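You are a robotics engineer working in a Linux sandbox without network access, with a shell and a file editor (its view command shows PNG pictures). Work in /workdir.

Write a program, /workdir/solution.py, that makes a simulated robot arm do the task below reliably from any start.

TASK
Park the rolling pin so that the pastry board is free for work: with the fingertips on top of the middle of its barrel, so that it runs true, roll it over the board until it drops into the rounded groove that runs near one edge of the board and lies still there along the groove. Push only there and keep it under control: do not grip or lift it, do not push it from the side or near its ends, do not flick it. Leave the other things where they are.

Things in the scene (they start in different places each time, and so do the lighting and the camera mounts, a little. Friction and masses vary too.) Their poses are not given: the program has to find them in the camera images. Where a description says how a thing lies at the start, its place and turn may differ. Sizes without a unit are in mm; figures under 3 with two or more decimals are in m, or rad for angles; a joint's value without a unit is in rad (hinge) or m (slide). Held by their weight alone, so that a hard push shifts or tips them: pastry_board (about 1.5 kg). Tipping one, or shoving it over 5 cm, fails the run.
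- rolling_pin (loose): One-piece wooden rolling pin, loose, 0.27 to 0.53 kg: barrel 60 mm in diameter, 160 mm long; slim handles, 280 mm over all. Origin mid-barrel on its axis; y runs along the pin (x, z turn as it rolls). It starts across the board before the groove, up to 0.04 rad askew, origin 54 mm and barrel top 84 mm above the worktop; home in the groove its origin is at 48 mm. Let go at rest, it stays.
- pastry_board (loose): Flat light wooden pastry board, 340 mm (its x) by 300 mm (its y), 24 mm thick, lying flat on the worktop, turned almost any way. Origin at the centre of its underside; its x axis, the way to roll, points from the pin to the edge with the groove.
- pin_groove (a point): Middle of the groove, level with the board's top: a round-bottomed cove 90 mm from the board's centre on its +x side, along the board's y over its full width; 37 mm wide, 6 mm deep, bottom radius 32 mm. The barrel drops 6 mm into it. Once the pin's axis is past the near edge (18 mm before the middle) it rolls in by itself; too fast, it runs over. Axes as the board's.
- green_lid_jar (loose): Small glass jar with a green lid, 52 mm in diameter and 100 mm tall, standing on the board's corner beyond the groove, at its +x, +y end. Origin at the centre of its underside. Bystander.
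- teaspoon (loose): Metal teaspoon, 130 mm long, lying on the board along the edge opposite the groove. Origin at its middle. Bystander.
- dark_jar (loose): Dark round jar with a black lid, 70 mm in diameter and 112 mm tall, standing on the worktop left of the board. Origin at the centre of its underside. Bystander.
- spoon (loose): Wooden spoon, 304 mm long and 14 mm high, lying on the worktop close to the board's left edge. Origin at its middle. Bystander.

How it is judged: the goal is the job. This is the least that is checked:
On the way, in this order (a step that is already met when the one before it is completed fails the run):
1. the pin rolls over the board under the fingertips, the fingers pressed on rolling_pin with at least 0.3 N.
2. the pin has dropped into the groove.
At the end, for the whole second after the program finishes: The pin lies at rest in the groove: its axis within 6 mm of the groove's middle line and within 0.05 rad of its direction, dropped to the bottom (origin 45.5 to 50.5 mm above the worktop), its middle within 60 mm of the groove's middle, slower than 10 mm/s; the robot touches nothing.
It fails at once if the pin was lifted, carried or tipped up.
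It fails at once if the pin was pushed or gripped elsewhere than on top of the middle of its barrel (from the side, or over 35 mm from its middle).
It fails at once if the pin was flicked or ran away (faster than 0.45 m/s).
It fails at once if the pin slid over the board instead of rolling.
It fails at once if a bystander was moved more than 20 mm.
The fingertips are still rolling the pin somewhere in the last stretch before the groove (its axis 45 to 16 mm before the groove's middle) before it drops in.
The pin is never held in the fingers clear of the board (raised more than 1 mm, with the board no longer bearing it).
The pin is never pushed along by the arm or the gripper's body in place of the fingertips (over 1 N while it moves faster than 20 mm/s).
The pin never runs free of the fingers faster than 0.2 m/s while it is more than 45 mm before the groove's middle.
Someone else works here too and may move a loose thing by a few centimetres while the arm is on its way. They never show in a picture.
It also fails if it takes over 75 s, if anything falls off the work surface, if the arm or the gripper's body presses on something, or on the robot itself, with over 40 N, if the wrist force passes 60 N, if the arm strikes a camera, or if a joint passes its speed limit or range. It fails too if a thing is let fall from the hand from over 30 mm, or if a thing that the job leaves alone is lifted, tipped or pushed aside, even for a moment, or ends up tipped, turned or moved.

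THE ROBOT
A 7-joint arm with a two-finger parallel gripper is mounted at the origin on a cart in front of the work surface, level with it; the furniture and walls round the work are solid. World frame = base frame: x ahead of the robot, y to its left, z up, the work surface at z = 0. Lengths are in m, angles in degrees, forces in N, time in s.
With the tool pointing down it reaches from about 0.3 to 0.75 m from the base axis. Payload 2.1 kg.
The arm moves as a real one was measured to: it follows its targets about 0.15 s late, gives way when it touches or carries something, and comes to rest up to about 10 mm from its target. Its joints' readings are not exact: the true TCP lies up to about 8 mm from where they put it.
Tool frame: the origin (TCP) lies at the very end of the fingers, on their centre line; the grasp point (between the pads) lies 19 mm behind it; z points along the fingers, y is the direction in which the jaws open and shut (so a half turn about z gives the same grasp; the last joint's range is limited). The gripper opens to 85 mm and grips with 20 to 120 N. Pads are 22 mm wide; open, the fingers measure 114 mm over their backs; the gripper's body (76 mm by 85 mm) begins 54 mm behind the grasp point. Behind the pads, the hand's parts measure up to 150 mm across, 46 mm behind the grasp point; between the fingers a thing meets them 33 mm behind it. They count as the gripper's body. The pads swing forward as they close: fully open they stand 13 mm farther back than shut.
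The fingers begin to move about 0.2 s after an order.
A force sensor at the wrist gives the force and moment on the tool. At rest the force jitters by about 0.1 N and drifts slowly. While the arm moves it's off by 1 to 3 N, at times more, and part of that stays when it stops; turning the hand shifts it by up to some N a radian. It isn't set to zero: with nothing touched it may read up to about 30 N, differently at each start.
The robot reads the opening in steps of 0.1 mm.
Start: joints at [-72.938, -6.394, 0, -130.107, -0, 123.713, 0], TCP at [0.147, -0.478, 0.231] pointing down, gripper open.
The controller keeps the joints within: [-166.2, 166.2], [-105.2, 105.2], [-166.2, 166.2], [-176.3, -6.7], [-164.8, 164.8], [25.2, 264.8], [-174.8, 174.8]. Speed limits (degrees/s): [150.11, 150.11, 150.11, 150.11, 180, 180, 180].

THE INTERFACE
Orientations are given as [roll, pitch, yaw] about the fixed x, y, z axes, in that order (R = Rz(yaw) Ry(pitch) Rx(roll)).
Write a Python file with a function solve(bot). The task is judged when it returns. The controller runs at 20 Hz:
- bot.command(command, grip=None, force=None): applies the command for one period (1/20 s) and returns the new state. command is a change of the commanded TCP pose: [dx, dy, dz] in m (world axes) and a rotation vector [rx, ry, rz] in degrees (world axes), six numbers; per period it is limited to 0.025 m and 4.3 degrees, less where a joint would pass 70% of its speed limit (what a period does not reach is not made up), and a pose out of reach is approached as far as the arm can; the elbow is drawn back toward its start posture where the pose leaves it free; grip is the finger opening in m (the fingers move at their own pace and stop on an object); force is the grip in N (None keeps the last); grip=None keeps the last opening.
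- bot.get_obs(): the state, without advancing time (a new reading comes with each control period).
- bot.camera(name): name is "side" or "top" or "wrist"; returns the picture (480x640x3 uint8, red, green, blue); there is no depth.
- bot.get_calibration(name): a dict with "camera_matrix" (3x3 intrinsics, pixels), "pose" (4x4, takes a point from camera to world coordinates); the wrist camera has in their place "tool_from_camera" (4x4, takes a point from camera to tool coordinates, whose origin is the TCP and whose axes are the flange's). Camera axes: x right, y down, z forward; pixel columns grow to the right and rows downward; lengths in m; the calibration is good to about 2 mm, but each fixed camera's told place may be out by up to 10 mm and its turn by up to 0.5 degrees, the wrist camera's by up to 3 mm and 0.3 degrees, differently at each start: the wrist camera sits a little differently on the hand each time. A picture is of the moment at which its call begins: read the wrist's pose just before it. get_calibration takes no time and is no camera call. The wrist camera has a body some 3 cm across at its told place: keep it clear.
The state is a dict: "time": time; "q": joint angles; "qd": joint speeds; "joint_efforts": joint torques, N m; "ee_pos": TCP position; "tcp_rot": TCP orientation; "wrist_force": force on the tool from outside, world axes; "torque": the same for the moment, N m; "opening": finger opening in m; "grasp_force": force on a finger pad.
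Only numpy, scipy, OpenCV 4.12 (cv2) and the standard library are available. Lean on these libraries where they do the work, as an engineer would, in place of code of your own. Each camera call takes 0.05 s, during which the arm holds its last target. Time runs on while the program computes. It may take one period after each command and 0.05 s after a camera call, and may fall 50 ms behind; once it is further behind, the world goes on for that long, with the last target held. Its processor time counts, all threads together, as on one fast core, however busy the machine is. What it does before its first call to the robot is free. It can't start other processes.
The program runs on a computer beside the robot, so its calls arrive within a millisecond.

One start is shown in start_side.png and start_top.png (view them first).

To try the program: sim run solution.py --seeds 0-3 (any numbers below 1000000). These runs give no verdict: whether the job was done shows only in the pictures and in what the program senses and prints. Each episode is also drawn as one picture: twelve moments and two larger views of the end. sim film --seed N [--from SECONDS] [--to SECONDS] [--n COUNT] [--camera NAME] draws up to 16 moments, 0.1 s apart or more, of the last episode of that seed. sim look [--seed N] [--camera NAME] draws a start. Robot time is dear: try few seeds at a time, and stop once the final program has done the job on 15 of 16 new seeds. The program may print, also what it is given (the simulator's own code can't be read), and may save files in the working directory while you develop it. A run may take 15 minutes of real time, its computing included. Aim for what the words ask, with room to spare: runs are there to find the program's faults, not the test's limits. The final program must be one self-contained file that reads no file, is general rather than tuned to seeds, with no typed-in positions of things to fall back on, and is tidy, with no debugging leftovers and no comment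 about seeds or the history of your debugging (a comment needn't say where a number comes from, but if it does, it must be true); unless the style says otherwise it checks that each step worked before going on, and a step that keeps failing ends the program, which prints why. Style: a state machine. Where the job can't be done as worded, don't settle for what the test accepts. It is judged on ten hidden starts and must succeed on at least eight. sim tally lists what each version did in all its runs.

View /workdir/start_side.png

View /workdir/start_top.png

```bash
cd /workdir; ls -la; sim --help; nproc; python -V
```

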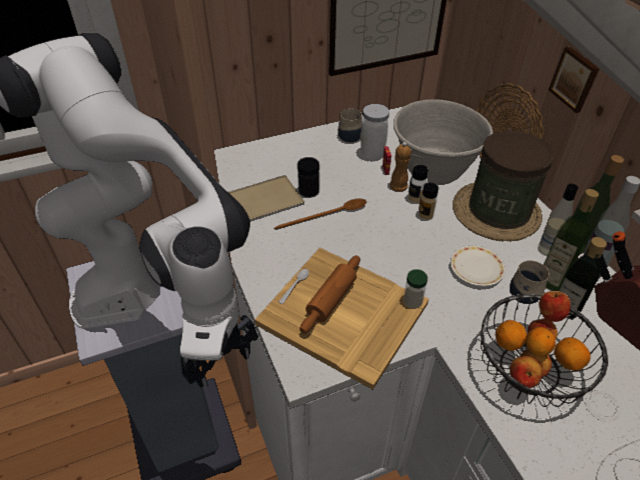

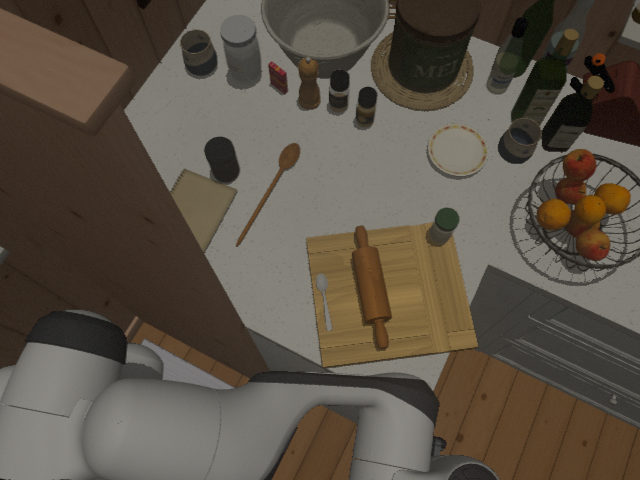

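```text
total 924
drwxr-xr-x  3 agent agent   4096 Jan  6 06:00 .
drwxr-xr-x 23 root  root    4096 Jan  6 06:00 ..
drwxr-xr-x  2 agent agent   4096 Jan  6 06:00 pics
-rw-r--r--  1 agent agent 484367 Jan  1  1970 start_side.png
-rw-r--r--  1 agent agent 445187 Jan  1  1970 start_top.png
usage: sim [-h] {run,look,film,tally} ...

positional arguments:
  {run,look,film,tally}

options:
  -h, --help            show this help message and exit
4
Python 3.13.15
```

```bash
cd /workdir; for c in run look film tally; do sim $c --help; done; for s in 1 2 3 4 5 6 7 8; do sim look --seed $s --camera top; done; ls pics
```

```text
usage: sim run [-h] [--seeds SEEDS] [--film] program

positional arguments:
  program

options:
  -h, --help     show this help message and exit
  --seeds SEEDS
  --film
usage: sim look [-h] [--seed SEED] [--camera CAMERA]

options:
  -h, --help       show this help message and exit
  --seed SEED
  --camera CAMERA
usage: sim film [-h] [--seed SEED] [--from START] [--to STOP] [--n N]
                [--camera CAMERA]

options:
  -h, --help       show this help message and exit
  --seed SEED
  --from START
  --to STOP
  --n N
  --camera CAMERA
usage: sim tally [-h] [program]

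positional arguments:
  program

options:
  -h, --help  show this help message and exit
picture: /workdir/pics/look_1.png
picture: /workdir/pics/look_2.png
picture: /workdir/pics/look_3.png
picture: /workdir/pics/look_4.png
picture: /workdir/pics/look_5.png
picture: /workdir/pics/look_6.png
picture: /workdir/pics/look_7.png
picture: /workdir/pics/look_8.png
look_1.png
look_2.png
look_3.png
look_4.png
look_5.png
look_6.png
look_7.png
look_8.png
```

```bash
cd /workdir; python -c "
import cv2,numpy as np
I=[cv2.imread(f'pics/look_{s}.png') for s in range(1,9)]
print(I[0].shape)
cv2.imwrite('m.png',np.vstack([np.hstack(I[0:3]),np.hstack(I[3:6]),np.hstack(I[6:8]+[I[0]*0])]))"
```

View /workdir/m.png

```text
(480, 640, 3)
```

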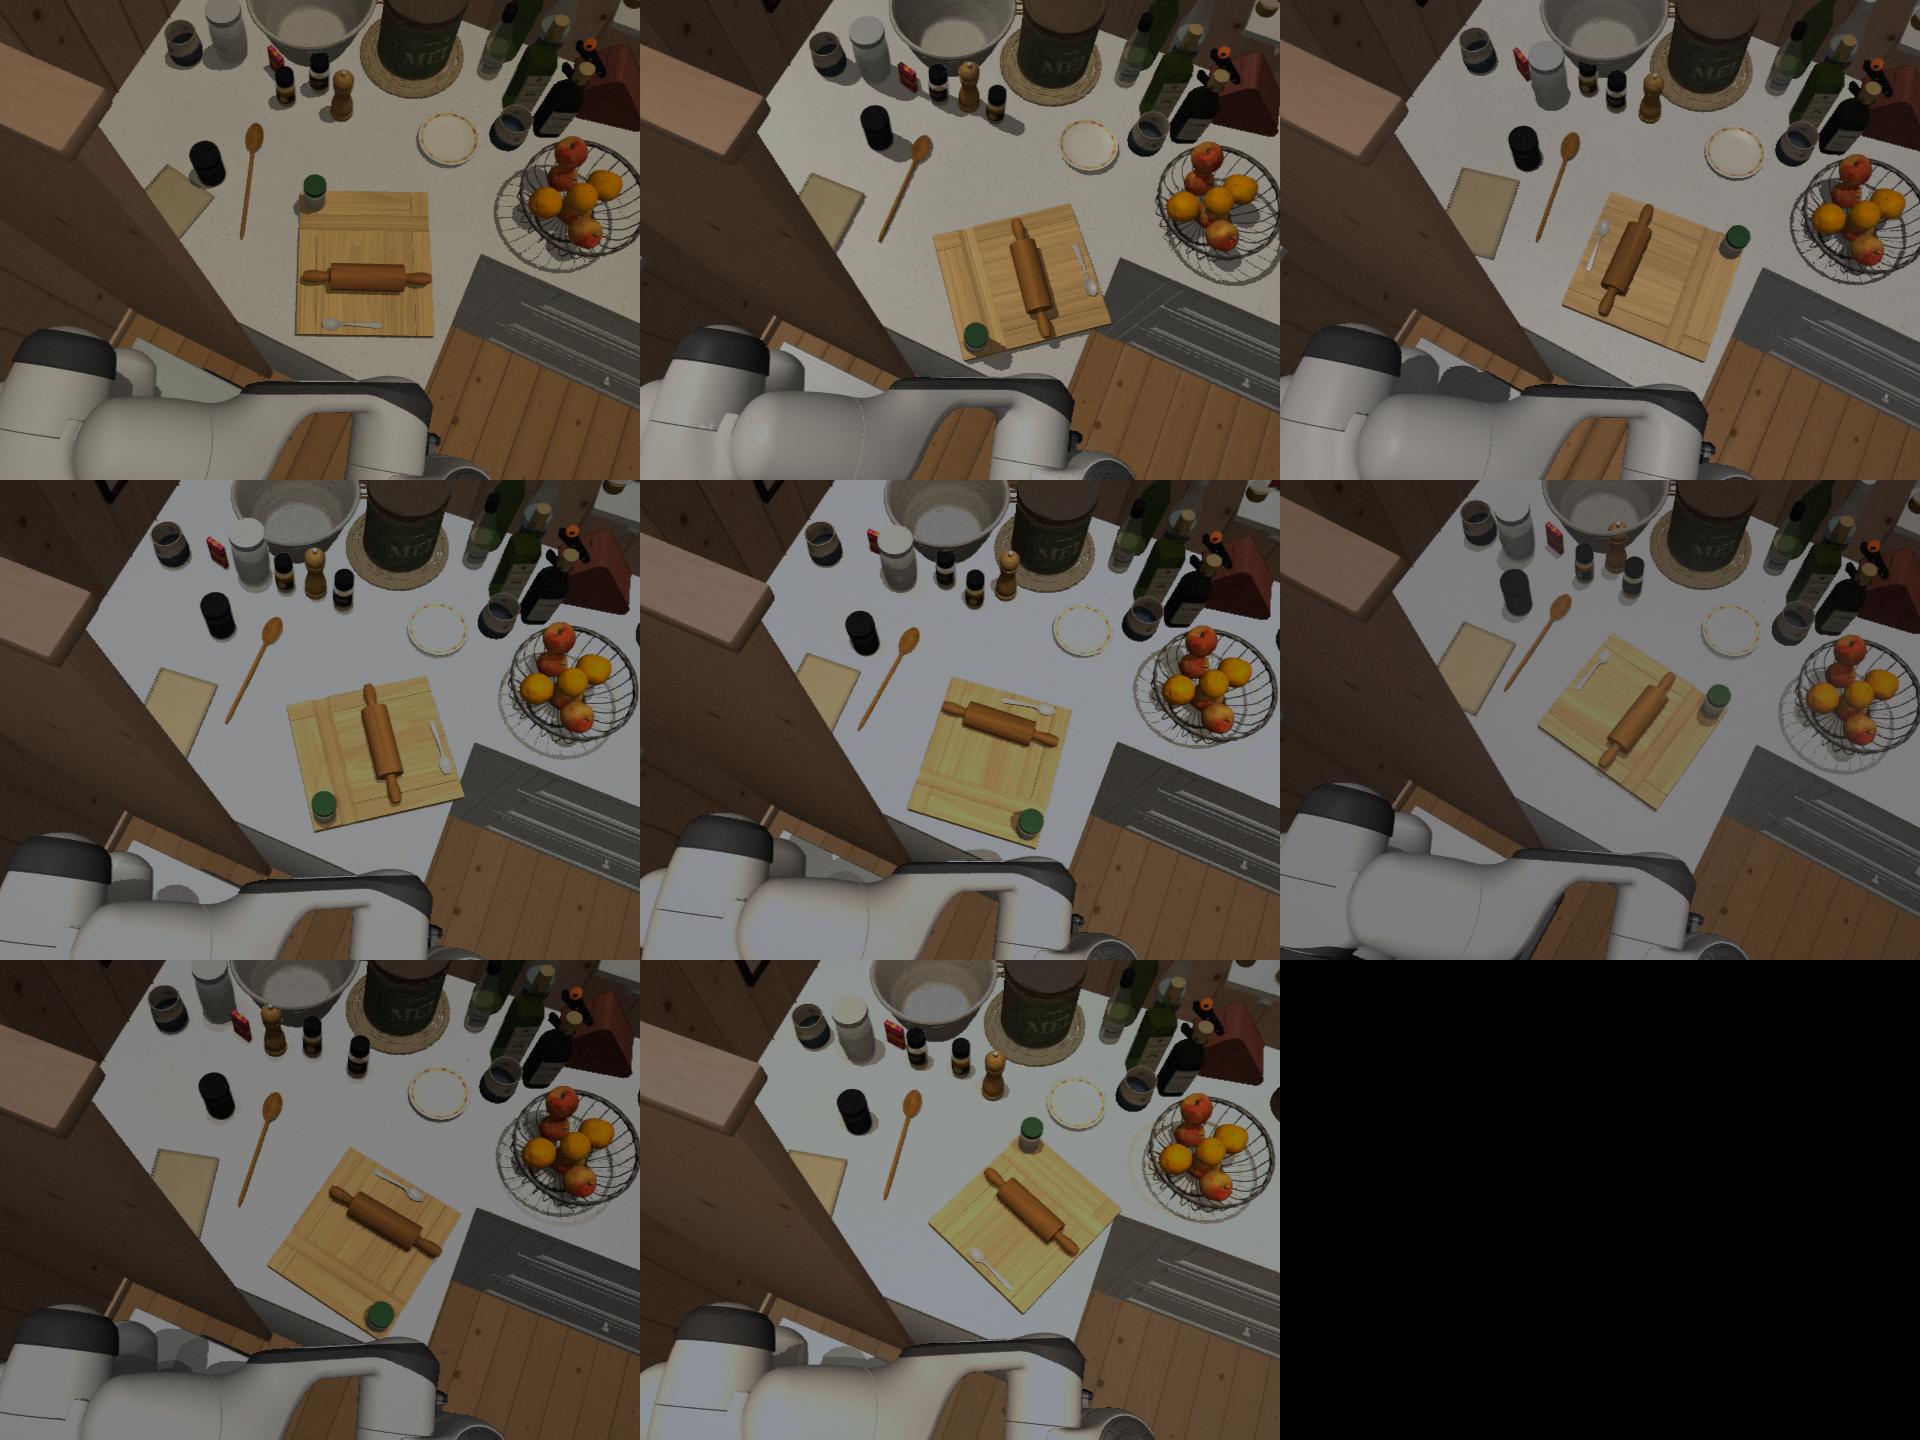

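```bash
cd /workdir; mkdir -p d; cat > probe0.py <<'E'
import numpy as np, cv2, pickle
def solve(bot):
    np.set_printoptions(precision=4,suppress=True)
    o=bot.get_obs(); print(o)
    D={}
    for n in ('top','side','wrist'):
        c=bot.get_calibration(n); print(n,c); D[n]=(c,bot.camera(n))
    pickle.dump(D,open('d/p0.pkl','wb'))
    cv2.imwrite('w.png',D['wrist'][1][...,::-1])
E
sim run probe0.py --seeds 1
```

View /workdir/w.png

```text
seed 1: ran (1.45 s)
  peaks (forces smoothed over 0.04 s; joint_speed as a share of its limit): {'wrist_N': 0.06, 'joint_speed': 0.0}
  printed:
    {'time': 0.0, 'q': array([ -72.9372,   -6.4353,    0.0003, -130.1622,    0.0005,  123.7073,
             -0.0007]), 'qd': array([-0.0809, -0.0101,  0.1011,  0.0513,  0.0475,  0.0744,  0.0461]), 'joint_efforts': array([ -0.0152, -26.7135,  -0.0813,  22.9482,   0.6767,   2.432 ,
            -0.0132]), 'ee_pos': array([ 0.1466, -0.4776,  0.2312]), 'tcp_rot': array([-179.9996,    0.0197,  -72.9365]), 'wrist_force': array([ 1.1131, -6.9168, -3.1608]), 'torque': array([ 0.0191, -0.0133,  0.0183]), 'grasp_force': 0.0, 'opening': 0.085386}
    top {'camera_matrix': array([[583.6308,   0.    , 318.2044],
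           [  0.    , 583.6308, 235.3957],
           [  0.    ,   0.    ,   1.    ]]), 'pose': array([[ 0.4357, -0.8508,  0.2938,  0.1276],
           [-0.9   , -0.4071,  0.1557, -0.3014],
           [-0.0129, -0.3323, -0.9431,  1.2867],
           [ 0.    ,  0.    ,  0.    ,  1.    ]])}
    side {'camera_matrix': array([[560.0571,   0.    , 325.9465],
           [  0.    , 560.0571, 239.641 ],
           [  0.    ,   0.    ,   1.    ]]), 'pose': array([[ 0.8971, -0.3273,  0.2968,  0.0774],
           [-0.4417, -0.6515,  0.6167, -1.0623],
           [-0.0085, -0.6844, -0.7291,  1.1524],
           [ 0.    ,  0.    ,  0.    ,  1.    ]])}
    wrist {'camera_matrix': array([[372.9182,   0.    , 316.3897],
           [  0.    , 372.9182, 234.8422],
           [  0.    ,   0.    ,   1.    ]]), 'tool_from_camera': array([[-0.0011,  0.9558,  0.2941, -0.0753],
           [-1.    , -0.0011, -0.0004, -0.0002],
           [-0.0001, -0.2941,  0.9558, -0.142 ],
           [ 0.    ,  0.    ,  0.    ,  1.    ]])}
1 run
```

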